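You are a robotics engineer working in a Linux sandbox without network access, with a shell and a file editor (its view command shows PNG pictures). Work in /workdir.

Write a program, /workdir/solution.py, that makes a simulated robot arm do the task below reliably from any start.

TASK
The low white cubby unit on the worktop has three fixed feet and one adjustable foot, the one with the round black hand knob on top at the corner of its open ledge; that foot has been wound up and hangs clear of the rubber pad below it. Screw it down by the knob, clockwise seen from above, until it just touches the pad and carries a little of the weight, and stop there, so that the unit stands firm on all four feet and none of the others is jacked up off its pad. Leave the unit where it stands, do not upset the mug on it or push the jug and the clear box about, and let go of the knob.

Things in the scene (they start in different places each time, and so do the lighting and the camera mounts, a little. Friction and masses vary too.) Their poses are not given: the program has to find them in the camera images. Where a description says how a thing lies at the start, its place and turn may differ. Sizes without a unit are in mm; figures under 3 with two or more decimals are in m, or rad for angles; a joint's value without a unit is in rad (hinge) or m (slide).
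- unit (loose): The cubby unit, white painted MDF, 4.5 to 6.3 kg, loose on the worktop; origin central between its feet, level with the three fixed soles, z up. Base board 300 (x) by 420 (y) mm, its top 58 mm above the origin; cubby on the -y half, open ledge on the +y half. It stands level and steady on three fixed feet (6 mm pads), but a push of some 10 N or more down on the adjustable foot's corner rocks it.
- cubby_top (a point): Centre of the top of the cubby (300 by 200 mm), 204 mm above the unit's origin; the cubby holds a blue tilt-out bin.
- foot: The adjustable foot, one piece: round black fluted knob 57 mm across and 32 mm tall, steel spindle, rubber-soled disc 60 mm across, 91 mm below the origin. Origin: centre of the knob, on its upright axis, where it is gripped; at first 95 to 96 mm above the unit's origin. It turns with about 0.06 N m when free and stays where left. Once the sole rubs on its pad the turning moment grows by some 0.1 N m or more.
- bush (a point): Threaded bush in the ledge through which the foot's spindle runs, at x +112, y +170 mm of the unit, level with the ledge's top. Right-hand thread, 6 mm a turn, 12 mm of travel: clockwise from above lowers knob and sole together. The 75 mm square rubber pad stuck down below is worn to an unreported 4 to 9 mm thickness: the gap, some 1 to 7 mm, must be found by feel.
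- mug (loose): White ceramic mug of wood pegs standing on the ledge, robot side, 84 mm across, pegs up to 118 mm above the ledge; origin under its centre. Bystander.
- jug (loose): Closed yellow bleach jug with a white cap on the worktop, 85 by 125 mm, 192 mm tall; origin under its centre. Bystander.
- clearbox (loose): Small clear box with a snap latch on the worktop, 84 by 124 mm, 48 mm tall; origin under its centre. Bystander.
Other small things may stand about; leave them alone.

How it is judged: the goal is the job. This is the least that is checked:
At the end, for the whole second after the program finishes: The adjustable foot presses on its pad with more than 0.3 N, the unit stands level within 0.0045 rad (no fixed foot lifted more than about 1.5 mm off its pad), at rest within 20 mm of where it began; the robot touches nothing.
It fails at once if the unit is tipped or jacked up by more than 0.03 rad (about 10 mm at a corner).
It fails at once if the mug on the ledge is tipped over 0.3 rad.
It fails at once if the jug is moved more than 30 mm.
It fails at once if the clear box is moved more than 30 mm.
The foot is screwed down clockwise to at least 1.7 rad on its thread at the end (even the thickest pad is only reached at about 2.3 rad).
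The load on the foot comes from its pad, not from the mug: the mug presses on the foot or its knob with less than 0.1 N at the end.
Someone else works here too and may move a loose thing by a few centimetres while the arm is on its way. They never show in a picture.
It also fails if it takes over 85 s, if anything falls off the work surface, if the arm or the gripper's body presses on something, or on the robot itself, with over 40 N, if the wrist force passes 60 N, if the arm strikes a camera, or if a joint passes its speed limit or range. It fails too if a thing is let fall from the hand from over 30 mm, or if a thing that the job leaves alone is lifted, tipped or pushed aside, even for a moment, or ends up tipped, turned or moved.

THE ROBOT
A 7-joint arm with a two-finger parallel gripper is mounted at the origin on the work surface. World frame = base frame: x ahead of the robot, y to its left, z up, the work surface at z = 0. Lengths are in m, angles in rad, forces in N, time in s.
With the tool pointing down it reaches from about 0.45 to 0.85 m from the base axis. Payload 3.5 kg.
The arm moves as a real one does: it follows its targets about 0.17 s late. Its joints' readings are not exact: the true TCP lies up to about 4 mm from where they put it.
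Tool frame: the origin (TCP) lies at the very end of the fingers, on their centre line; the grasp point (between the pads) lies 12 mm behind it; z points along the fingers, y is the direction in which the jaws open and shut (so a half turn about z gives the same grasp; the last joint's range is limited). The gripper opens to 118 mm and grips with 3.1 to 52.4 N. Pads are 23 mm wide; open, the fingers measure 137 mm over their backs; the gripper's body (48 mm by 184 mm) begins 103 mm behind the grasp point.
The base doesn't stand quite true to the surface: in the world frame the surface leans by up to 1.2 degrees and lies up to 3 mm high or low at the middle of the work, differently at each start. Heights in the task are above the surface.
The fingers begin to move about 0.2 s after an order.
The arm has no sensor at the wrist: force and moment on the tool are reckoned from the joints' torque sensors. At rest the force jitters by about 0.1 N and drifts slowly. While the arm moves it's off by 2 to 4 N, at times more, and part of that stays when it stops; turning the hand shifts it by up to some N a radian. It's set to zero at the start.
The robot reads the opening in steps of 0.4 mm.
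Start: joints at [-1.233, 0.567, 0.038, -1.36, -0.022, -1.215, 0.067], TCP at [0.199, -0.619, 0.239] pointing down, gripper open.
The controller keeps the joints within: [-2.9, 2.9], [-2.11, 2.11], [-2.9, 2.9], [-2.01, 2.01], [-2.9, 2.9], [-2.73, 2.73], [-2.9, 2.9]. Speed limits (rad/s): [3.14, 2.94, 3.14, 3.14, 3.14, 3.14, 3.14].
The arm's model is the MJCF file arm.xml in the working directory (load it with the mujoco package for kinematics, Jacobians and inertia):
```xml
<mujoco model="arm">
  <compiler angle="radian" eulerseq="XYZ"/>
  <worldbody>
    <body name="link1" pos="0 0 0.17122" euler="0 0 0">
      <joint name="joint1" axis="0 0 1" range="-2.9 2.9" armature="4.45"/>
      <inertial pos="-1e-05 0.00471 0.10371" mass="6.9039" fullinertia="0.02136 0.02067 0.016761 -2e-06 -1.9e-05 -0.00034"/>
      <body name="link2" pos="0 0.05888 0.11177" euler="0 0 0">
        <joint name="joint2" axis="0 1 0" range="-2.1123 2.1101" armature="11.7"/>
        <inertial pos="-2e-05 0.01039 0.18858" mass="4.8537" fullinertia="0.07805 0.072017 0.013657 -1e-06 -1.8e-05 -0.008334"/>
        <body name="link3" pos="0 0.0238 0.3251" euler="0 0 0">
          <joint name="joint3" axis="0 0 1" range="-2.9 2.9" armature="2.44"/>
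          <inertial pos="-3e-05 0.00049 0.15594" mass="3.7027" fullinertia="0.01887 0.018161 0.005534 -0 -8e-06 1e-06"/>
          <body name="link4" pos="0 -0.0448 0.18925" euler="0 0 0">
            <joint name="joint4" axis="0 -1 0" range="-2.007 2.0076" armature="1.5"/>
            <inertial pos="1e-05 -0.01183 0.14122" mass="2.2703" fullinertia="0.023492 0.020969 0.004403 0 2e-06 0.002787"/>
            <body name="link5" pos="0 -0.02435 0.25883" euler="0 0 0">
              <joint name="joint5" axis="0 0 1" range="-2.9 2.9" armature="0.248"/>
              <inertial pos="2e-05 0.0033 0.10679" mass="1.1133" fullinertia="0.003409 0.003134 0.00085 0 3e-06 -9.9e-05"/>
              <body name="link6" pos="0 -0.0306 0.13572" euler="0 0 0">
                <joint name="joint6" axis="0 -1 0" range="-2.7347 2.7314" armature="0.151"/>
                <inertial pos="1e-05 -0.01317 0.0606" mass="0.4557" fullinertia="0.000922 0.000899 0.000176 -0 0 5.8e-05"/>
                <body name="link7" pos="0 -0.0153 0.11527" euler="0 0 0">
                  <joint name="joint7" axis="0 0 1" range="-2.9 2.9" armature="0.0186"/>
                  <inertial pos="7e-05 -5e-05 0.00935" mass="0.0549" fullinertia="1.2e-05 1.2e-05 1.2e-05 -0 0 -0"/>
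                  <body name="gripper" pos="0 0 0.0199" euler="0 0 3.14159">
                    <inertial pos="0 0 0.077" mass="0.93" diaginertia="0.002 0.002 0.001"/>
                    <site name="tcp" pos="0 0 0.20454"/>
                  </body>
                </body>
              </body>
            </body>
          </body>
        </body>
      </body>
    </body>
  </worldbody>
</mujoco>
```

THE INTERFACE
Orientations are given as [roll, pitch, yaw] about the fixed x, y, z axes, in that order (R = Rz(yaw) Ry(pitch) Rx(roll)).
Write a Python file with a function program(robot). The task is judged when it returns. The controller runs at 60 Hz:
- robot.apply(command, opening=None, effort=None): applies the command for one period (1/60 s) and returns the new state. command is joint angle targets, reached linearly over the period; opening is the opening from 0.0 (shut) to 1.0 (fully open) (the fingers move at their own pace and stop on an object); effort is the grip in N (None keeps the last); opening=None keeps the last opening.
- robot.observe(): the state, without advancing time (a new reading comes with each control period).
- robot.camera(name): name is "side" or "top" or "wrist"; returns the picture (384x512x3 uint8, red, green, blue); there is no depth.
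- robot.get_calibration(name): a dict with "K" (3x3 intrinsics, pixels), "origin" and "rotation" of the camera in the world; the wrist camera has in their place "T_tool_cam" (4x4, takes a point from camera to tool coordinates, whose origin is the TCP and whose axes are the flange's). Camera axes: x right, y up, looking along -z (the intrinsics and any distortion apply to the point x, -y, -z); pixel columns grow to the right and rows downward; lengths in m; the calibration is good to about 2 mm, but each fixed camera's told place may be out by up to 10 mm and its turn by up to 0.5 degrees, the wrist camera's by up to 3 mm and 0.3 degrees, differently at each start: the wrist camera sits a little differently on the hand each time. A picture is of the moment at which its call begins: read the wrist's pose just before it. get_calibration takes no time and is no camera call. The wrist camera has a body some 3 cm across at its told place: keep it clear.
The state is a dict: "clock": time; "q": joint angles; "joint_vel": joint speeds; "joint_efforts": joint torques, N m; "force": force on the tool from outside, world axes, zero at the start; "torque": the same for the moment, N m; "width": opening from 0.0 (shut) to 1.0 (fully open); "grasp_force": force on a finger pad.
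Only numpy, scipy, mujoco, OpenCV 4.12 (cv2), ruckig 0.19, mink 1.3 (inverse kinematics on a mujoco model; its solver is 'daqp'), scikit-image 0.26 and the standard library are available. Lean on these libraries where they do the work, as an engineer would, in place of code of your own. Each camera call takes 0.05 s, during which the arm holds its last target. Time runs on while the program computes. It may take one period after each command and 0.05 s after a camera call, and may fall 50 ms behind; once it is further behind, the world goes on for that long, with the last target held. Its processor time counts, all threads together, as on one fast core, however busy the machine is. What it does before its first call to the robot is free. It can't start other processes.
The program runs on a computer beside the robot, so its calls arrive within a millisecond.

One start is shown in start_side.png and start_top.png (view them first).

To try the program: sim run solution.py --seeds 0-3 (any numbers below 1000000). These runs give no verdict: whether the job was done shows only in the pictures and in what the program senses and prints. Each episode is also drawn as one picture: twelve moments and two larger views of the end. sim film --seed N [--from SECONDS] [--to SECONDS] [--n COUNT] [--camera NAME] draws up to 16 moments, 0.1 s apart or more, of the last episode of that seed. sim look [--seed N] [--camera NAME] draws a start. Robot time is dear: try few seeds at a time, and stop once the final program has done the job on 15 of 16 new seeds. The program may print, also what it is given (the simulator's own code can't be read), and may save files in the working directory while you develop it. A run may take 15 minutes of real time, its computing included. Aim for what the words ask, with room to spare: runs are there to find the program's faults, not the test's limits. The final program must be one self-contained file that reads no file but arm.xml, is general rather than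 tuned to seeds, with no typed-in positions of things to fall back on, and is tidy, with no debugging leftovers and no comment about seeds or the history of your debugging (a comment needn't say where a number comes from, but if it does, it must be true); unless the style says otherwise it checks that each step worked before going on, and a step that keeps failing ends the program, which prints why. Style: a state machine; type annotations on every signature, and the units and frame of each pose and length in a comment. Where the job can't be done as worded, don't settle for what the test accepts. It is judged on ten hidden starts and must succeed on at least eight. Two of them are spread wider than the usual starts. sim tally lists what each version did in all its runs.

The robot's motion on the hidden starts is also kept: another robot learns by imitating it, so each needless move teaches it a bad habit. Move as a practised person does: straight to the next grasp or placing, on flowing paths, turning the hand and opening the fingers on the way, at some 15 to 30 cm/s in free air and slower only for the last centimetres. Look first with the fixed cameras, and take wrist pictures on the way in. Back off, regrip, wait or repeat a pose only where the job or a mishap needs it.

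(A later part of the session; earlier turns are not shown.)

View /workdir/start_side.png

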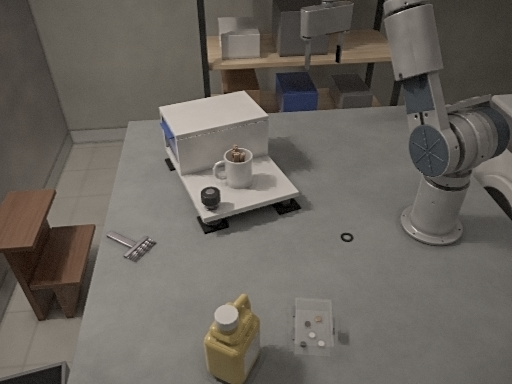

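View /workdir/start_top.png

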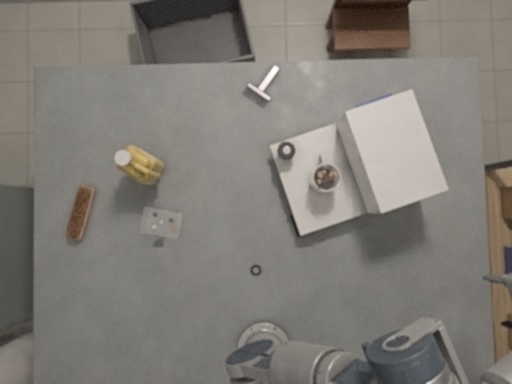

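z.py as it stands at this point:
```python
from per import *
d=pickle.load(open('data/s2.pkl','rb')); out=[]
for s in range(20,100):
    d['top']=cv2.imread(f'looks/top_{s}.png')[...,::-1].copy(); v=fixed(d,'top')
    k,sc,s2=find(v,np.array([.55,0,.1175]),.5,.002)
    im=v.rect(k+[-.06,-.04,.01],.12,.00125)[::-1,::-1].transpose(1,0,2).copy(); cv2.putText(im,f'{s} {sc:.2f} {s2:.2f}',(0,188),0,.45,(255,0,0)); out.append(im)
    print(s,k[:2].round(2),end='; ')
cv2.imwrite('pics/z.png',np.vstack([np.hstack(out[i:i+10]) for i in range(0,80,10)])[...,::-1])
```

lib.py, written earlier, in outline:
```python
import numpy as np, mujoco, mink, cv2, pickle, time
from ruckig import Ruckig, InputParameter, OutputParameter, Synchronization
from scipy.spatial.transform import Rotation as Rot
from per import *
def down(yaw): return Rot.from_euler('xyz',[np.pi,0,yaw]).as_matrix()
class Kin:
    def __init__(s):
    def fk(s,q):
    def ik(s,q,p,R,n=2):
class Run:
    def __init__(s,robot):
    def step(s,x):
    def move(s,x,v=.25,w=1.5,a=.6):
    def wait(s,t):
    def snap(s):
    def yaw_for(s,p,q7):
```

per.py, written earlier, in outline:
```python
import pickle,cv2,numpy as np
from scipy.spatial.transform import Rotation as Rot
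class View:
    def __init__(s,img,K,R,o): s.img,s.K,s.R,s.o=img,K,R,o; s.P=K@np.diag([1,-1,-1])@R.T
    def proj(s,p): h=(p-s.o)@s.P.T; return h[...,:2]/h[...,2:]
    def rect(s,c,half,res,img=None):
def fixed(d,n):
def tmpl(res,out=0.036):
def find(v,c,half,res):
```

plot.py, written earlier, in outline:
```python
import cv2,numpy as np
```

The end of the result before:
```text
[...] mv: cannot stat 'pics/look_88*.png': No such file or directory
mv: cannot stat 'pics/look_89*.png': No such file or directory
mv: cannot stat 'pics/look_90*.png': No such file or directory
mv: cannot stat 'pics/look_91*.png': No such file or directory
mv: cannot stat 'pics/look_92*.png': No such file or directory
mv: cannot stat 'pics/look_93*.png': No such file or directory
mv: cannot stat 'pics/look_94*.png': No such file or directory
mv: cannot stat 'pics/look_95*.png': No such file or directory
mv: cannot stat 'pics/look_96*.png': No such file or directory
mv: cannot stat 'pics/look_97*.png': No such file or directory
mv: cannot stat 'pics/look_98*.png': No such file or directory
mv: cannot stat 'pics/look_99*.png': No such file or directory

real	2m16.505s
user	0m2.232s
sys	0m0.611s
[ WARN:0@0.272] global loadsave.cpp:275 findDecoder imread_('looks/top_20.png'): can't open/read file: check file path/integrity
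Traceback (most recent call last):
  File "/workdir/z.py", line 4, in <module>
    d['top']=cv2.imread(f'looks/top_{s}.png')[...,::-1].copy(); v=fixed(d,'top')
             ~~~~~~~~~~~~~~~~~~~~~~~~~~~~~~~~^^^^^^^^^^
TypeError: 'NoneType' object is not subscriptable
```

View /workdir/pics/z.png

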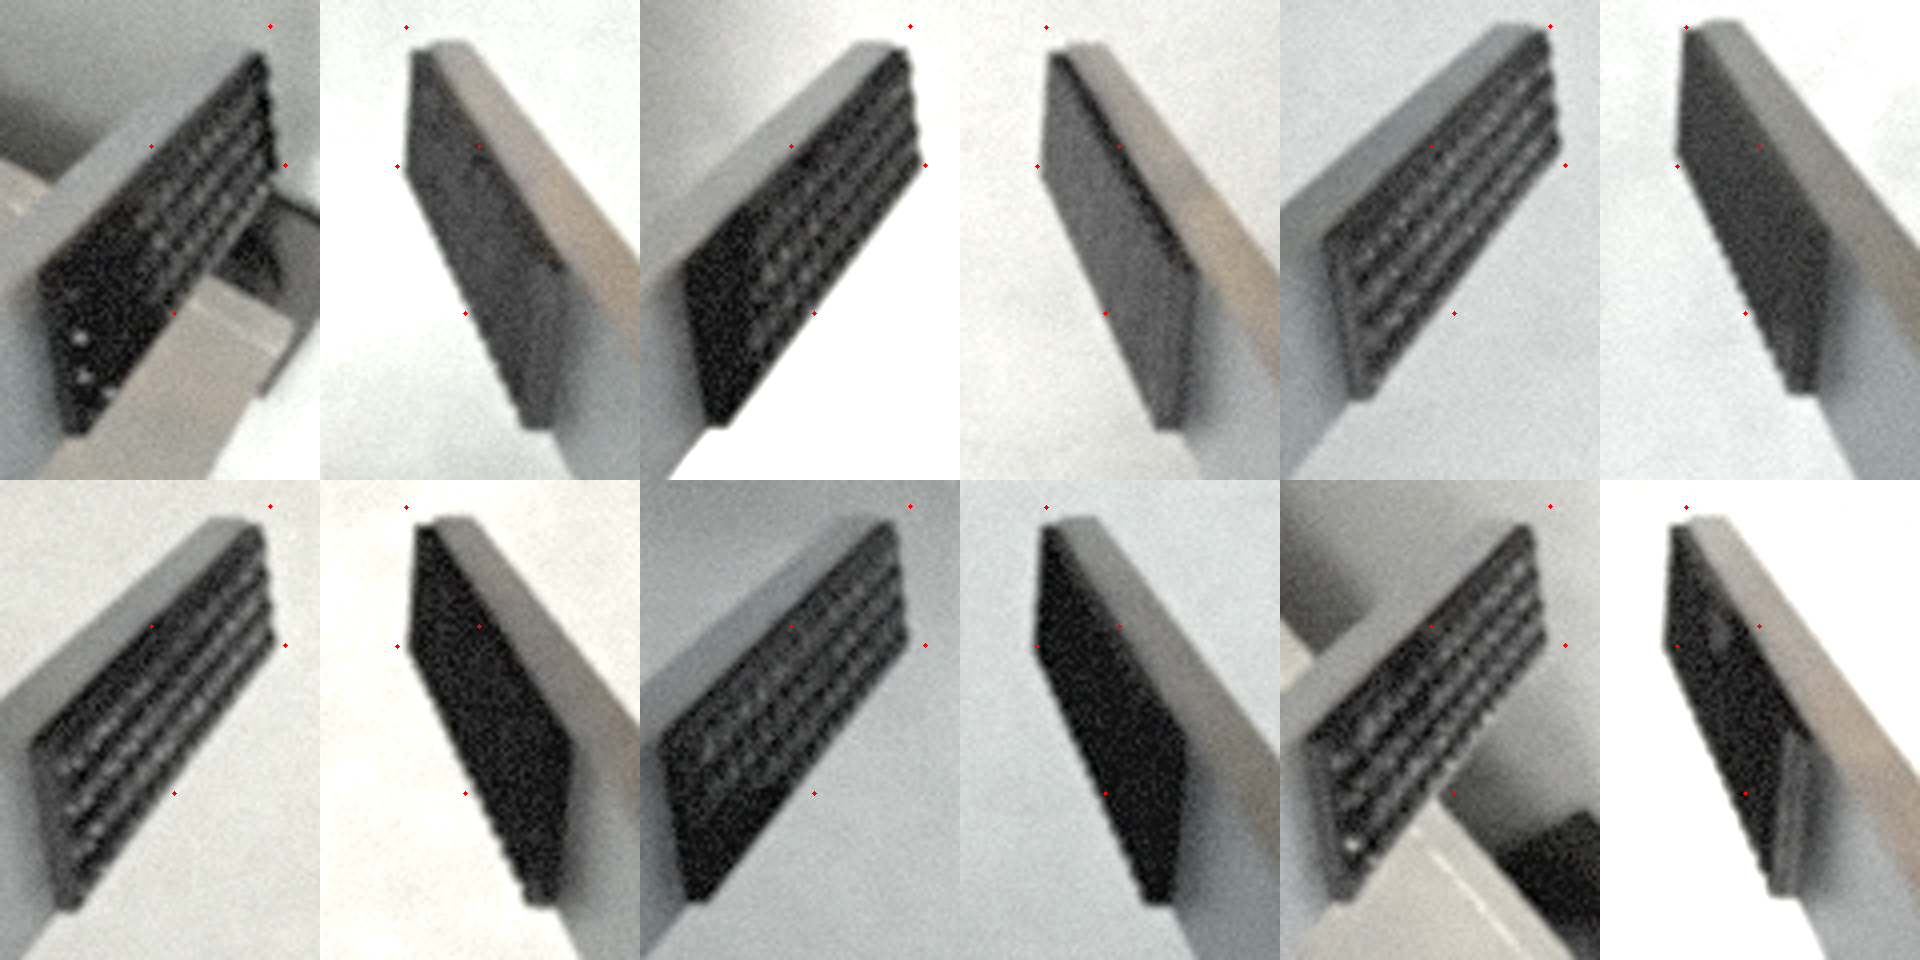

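```bash
cd /workdir; for s in $(seq 20 99); do mv pics/look_$((s-11)).png looks/top_$s.png; done; python z.py
```

View /workdir/pics/z.png

```text
20 [0.58 0.12]; 21 [ 0.71 -0.03]; 22 [ 0.57 -0.12]; 23 [0.73 0.1 ]; 24 [ 0.57 -0.03]; 25 [0.6  0.01]; 26 [ 0.58 -0.12]; 27 [ 0.66 -0.08]; 28 [0.62 0.2 ]; 29 [0.63 0.02]; 30 [ 0.59 -0.09]; 31 [0.59 0.02]; 32 [ 0.61 -0.05]; 33 [0.71 0.1 ]; 34 [0.53 0.22]; 35 [ 0.63 -0.11]; 36 [ 0.66 -0.02]; 37 [0.64 0.05]; 38 [ 0.61 -0.01]; 39 [0.63 0.08]; 40 [ 0.69 -0.07]; 41 [0.68 0.2 ]; 42 [ 0.7  -0.08]; 43 [ 0.65 -0.16]; 44 [ 0.6 -0. ]; 45 [ 0.72 -0.08]; 46 [ 0.71 -0.01]; 47 [0.61 0.13]; 48 [0.62 0.04]; 49 [ 0.67 -0.12]; 50 [ 0.72 -0.03]; 51 [0.62 0.01]; 52 [ 0.68 -0.14]; 53 [0.54 0.12]; 54 [0.59 0.16]; 55 [0.65 0.06]; 56 [ 0.68 -0.09]; 57 [0.67 0.14]; 58 [0.64 0.18]; 59 [0.68 0.17]; 60 [ 0.59 -0.15]; 61 [0.57 0.2 ]; 62 [0.73 0.06]; 63 [0.7 0.1]; 64 [0.59 0.12]; 65 [ 0.7  -0.05]; 66 [0.68 0.16]; 67 [ 0.69 -0.02]; 68 [0.66 0.01]; 69 [0.63 0.16]; 70 [0.57 0.06]; 71 [0.59 0.04]; 72 [ 0.58 -0.08]; 73 [0.67 0.11]; 74 [0.58 0.05]; 75 [ 0.54 -0.02]; 76 [0.61 0.28]; 77 [ 0.7  -0.02]; 78 [0.58 0.19]; 79 [0.72 0.06]; 80 [ 0.62 -0.07]; 81 [0.68 0.08]; 82 [ 0.72 -0.01]; 83 [ 0.71 -0.02]; 84 [0.61 0.24]; 85 [ 0.68 -0.04]; 86 [ 0.63 -0.18]; 87 [0.65 0.04]; 88 [0.68 0.06]; 89 [ 0.67 -0.13]; 90 [ 0.71 -0.02]; 91 [0.72 0.09]; 92 [ 0.7  -0.05]; 93 [0.71 0.01]; 94 [0.64 0.19]; 95 [0.65 0.2 ]; 96 [0.63 0.11]; 97 [0.66 0.08]; 98 [0.73 0.03]; 99 [0.53 0.15];
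```

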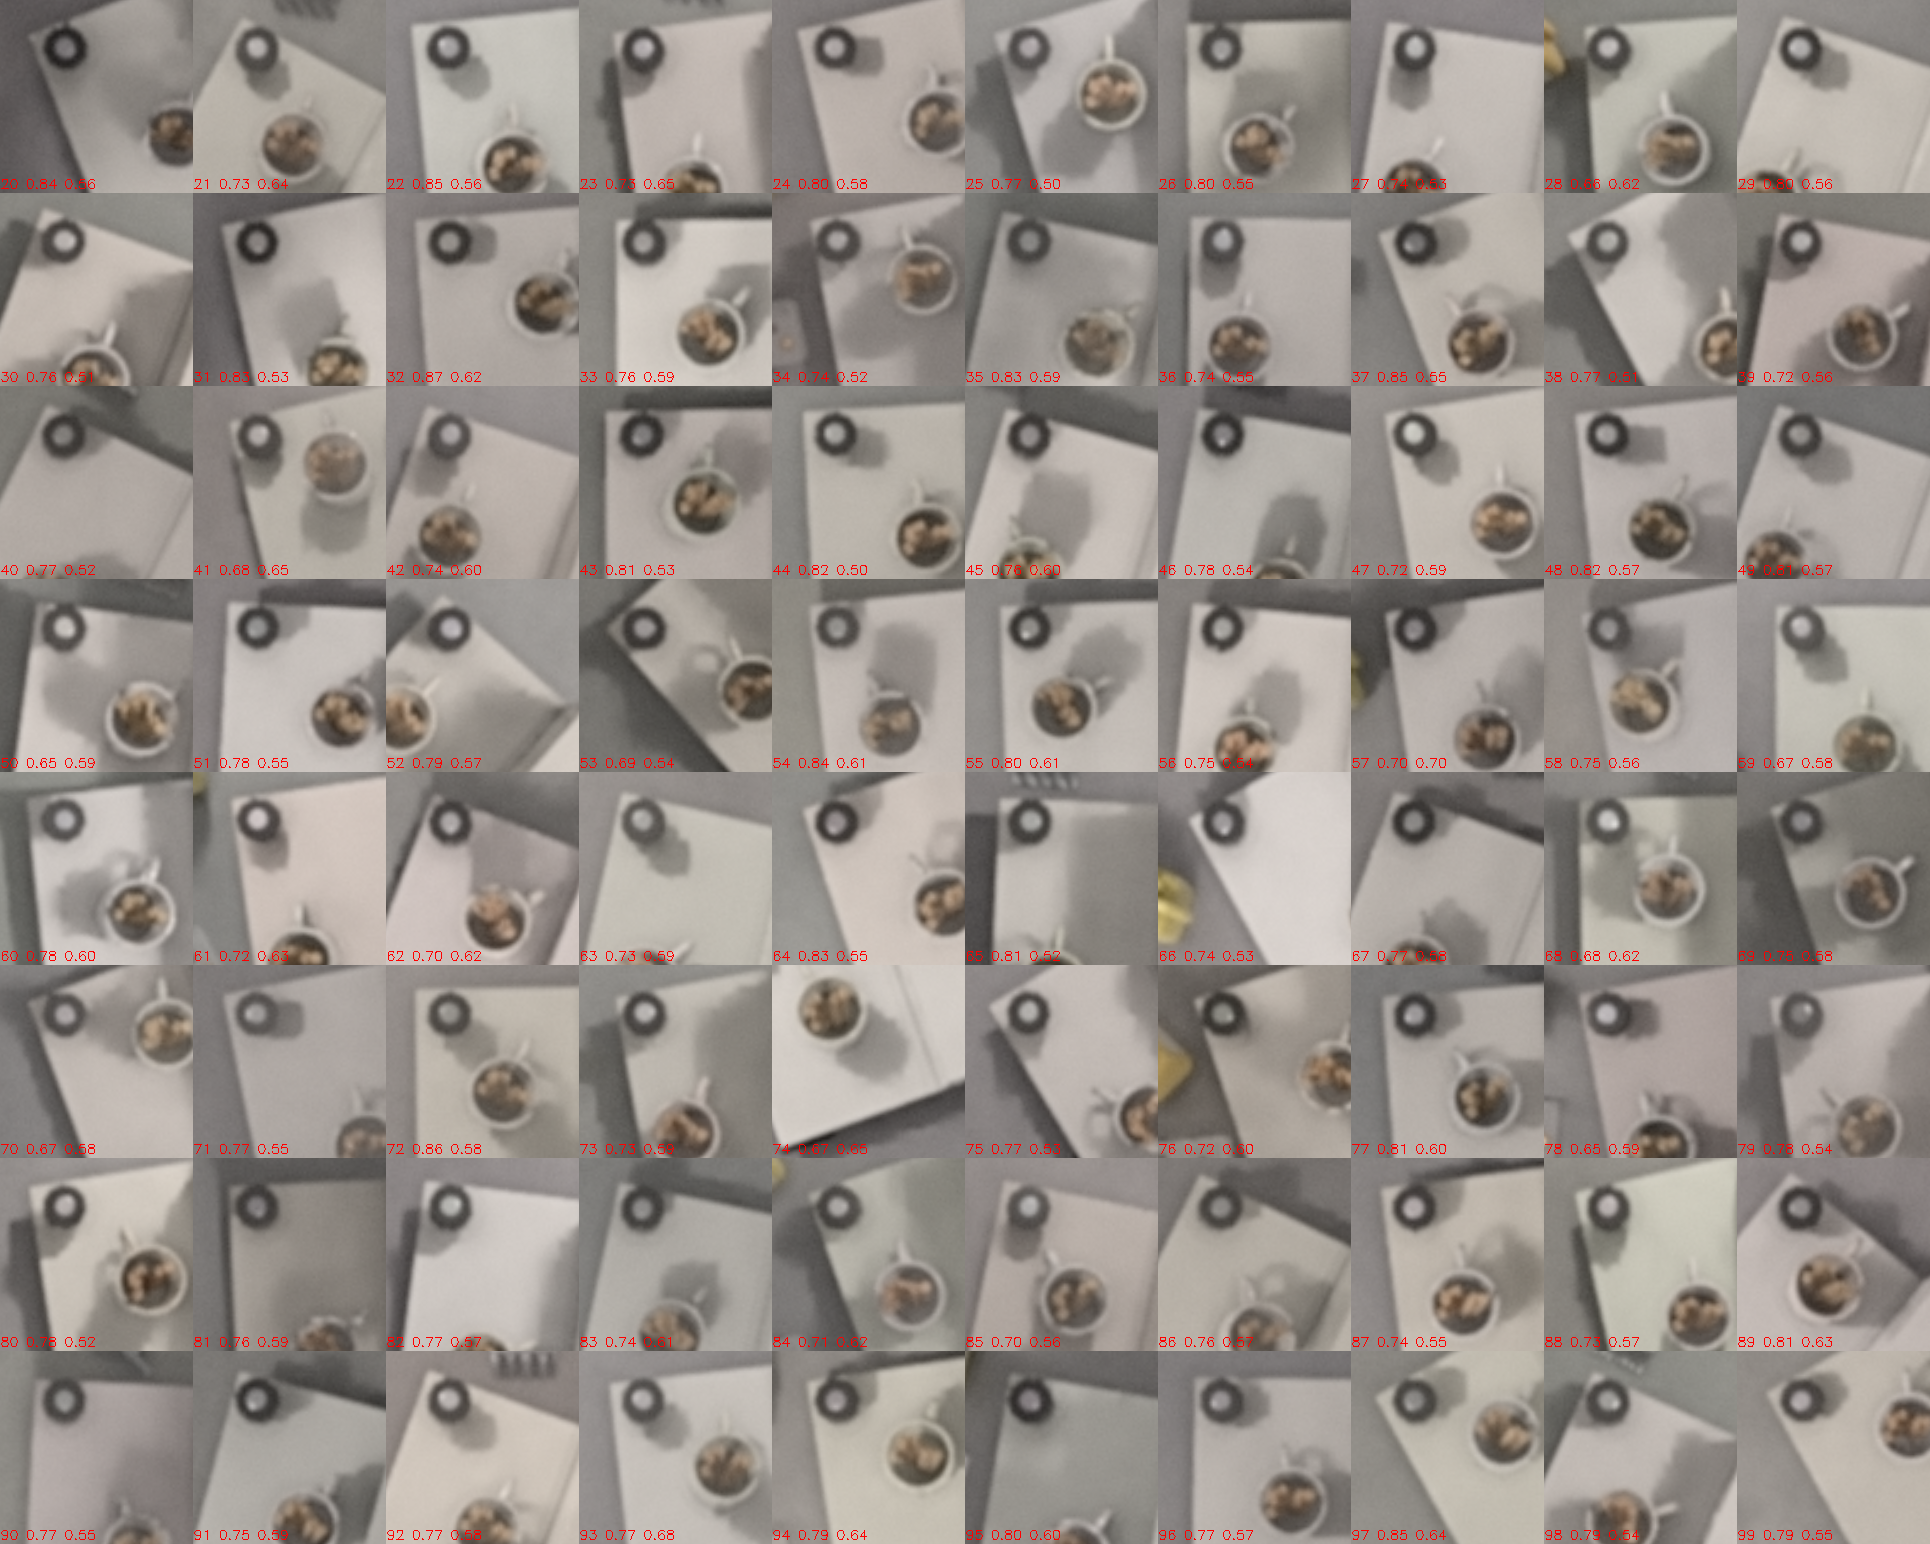

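```bash
cd /workdir; cat > e3.py <<'E'
import sys; sys.path.insert(0,'/workdir')
from lib import *
def program(robot):
    d={'top':robot.camera('top'),'ctop':robot.get_calibration('top')}
    k,s,_=find(fixed(d,'top'),np.array([.55,0,.1175]),.5,.002); name=f'e3_{int(k[1]*1000)}'
    R=Run(robot); R.snap(); print(k,name)
    yaw=R.yaw_for(k,-2.75)
    R.move(np.r_[R.x[:2],.28,R.x[3]]); R.op=.58
    R.move(np.r_[k[:2],.28,yaw]); R.wait(.2); v=R.snap();k=find(v,k,.06,.001)[0]; 
    R.move(np.r_[k[:2],.2,yaw]); R.wait(.3); v=R.snap();k=find(v,k,.06,.001)[0]; 
    R.move(np.r_[k[:2],.14,yaw]); R.wait(.4); v=R.snap(); a=cap(v,find(v,k,.06,.001)[0])
    R.move(np.r_[k[:2],.14,yaw-np.pi],w=.8); R.wait(.4); v=R.snap(); b=cap(v,find(v,k,.06,.001)[0]); print(a,b)
    R.move(np.r_[k[:2],.14,yaw-5.5],w=.8); R.wait(.3); R.snap()
    R.save(name); cv2.imwrite(f'data/{name}.png',np.hstack([d['top'],robot.camera('top')])[...,::-1])
E
sim run e3.py --seeds 4,5,41,85,69 | grep -v peaks; ls data
```

```text
seed 4: ran (17.03 s)
  printed:
    [0.672  0.148  0.1175] e3_148
    (array([0.68048259, 0.15145176, 0.1175    ]), array([0.02335835, 0.02410201])) (array([0.68060964, 0.15210867, 0.1175    ]), array([0.02336525, 0.02390032]))
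seed 5: ran (17.0 s)
  printed:
    [0.652  0.136  0.1175] e3_136
    (array([0.65236614, 0.14087494, 0.1175    ]), array([0.02340382, 0.0241799 ])) (array([0.65414904, 0.14056638, 0.1175    ]), array([0.02332174, 0.0246148 ]))
seed 41: ran (17.28 s)
  printed:
    [0.648  0.208  0.1175] e3_208
    (array([0.65845109, 0.20316827, 0.1175    ]), array([0.02416295, 0.02447553])) (array([0.65809591, 0.20437683, 0.1175    ]), array([0.02361248, 0.02421555]))
seed 85: ran (16.65 s)
  printed:
    [ 0.674  -0.048   0.1175] e3_-48
    (array([ 0.65594569, -0.01166904,  0.1175    ]), array([0.02133286, 0.03730753])) (array([ 0.68147046, -0.04172643,  0.1175    ]), array([0.02297653, 0.02378347]))
seed 69: ran (17.1 s)
  printed:
    [0.614  0.164  0.1175] e3_164
    (array([0.61676289, 0.17058642, 0.1175    ]), array([0.02348244, 0.02461523])) (array([0.61890586, 0.17176495, 0.1175    ]), array([0.01937117, 0.02586701]))
seed 4 drawn, picture: /workdir/pics/film_19_4.png
seed 5 drawn, picture: /workdir/pics/film_19_5.png
seed 41 drawn, picture: /workdir/pics/film_19_41.png
seed 69 drawn, picture: /workdir/pics/film_19_69.png
seed 85 drawn, picture: /workdir/pics/film_19_85.png
5 run
e1_-88.pkl
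e2_-88.pkl
e3_-48.pkl
e3_-48.png
e3_136.pkl
e3_136.png
e3_148.pkl
e3_148.png
e3_164.pkl
e3_164.png
e3_208.pkl
e3_208.png
s0.pkl
s1.pkl
s10.pkl
s11.pkl
s2.pkl
s3.pkl
s4.pkl
s5.pkl
s6.pkl
s7.pkl
s8.pkl
s9.pkl
```

```bash
cd /workdir; cat > z.py <<'E'
from per import *
from plot import plot
N=['148','136','208','-48','164']; rows=[]; pan=[]
for n in N:
    d=pickle.load(open(f'data/e3_{n}.pkl','rb'))
    t=cv2.imread(f'data/e3_{n}.png')[...,::-1]
    rows.append(np.hstack([d['pics'][i]['img'] for i in (1,3,4)]+[t[:,:512]//2+t[:,512:]//2]))
    L=d['log']; g=lambda k:np.array([l[k] for l in L]); t=g('clock')
    pan+=[(n+' F',t,g('force')),(n+' M',t,g('torque'))]
cv2.imwrite('pics/z.png',np.vstack(rows)[...,::-1]); plot(pan,H=150)
# moment reference point
import mujoco
from lib import model
L=pickle.load(open('data/e2_-88.pkl','rb'))['log']; g=lambda k:np.array([l[k] for l in L]); t=g('clock')
a=(t>19.6)&(t<19.9); b=(t>20.05)&(t<20.2); D=mujoco.MjData(model); D.qpos[:]=g('q')[a][0]; mujoco.mj_forward(model,D)
J=np.zeros((6,7)); mujoco.mj_jacSite(model,D,J[:3],J[3:],0); df=lambda k:g(k)[a].mean(0)-g(k)[b].mean(0)
print(df('joint_efforts'),-J.T@np.r_[df('force'),df('torque')])
E
python z.py
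```

View /workdir/pics/z.png

View /workdir/pics/p.png

```text
[ 0.05964746 12.61958751 -0.10069563 -2.1516856  -0.58224395  0.81666926
  0.85628114] [-0.26912572  7.99200881  1.44643338  0.33631159  0.99686211  3.81413042
  0.73178812]
```

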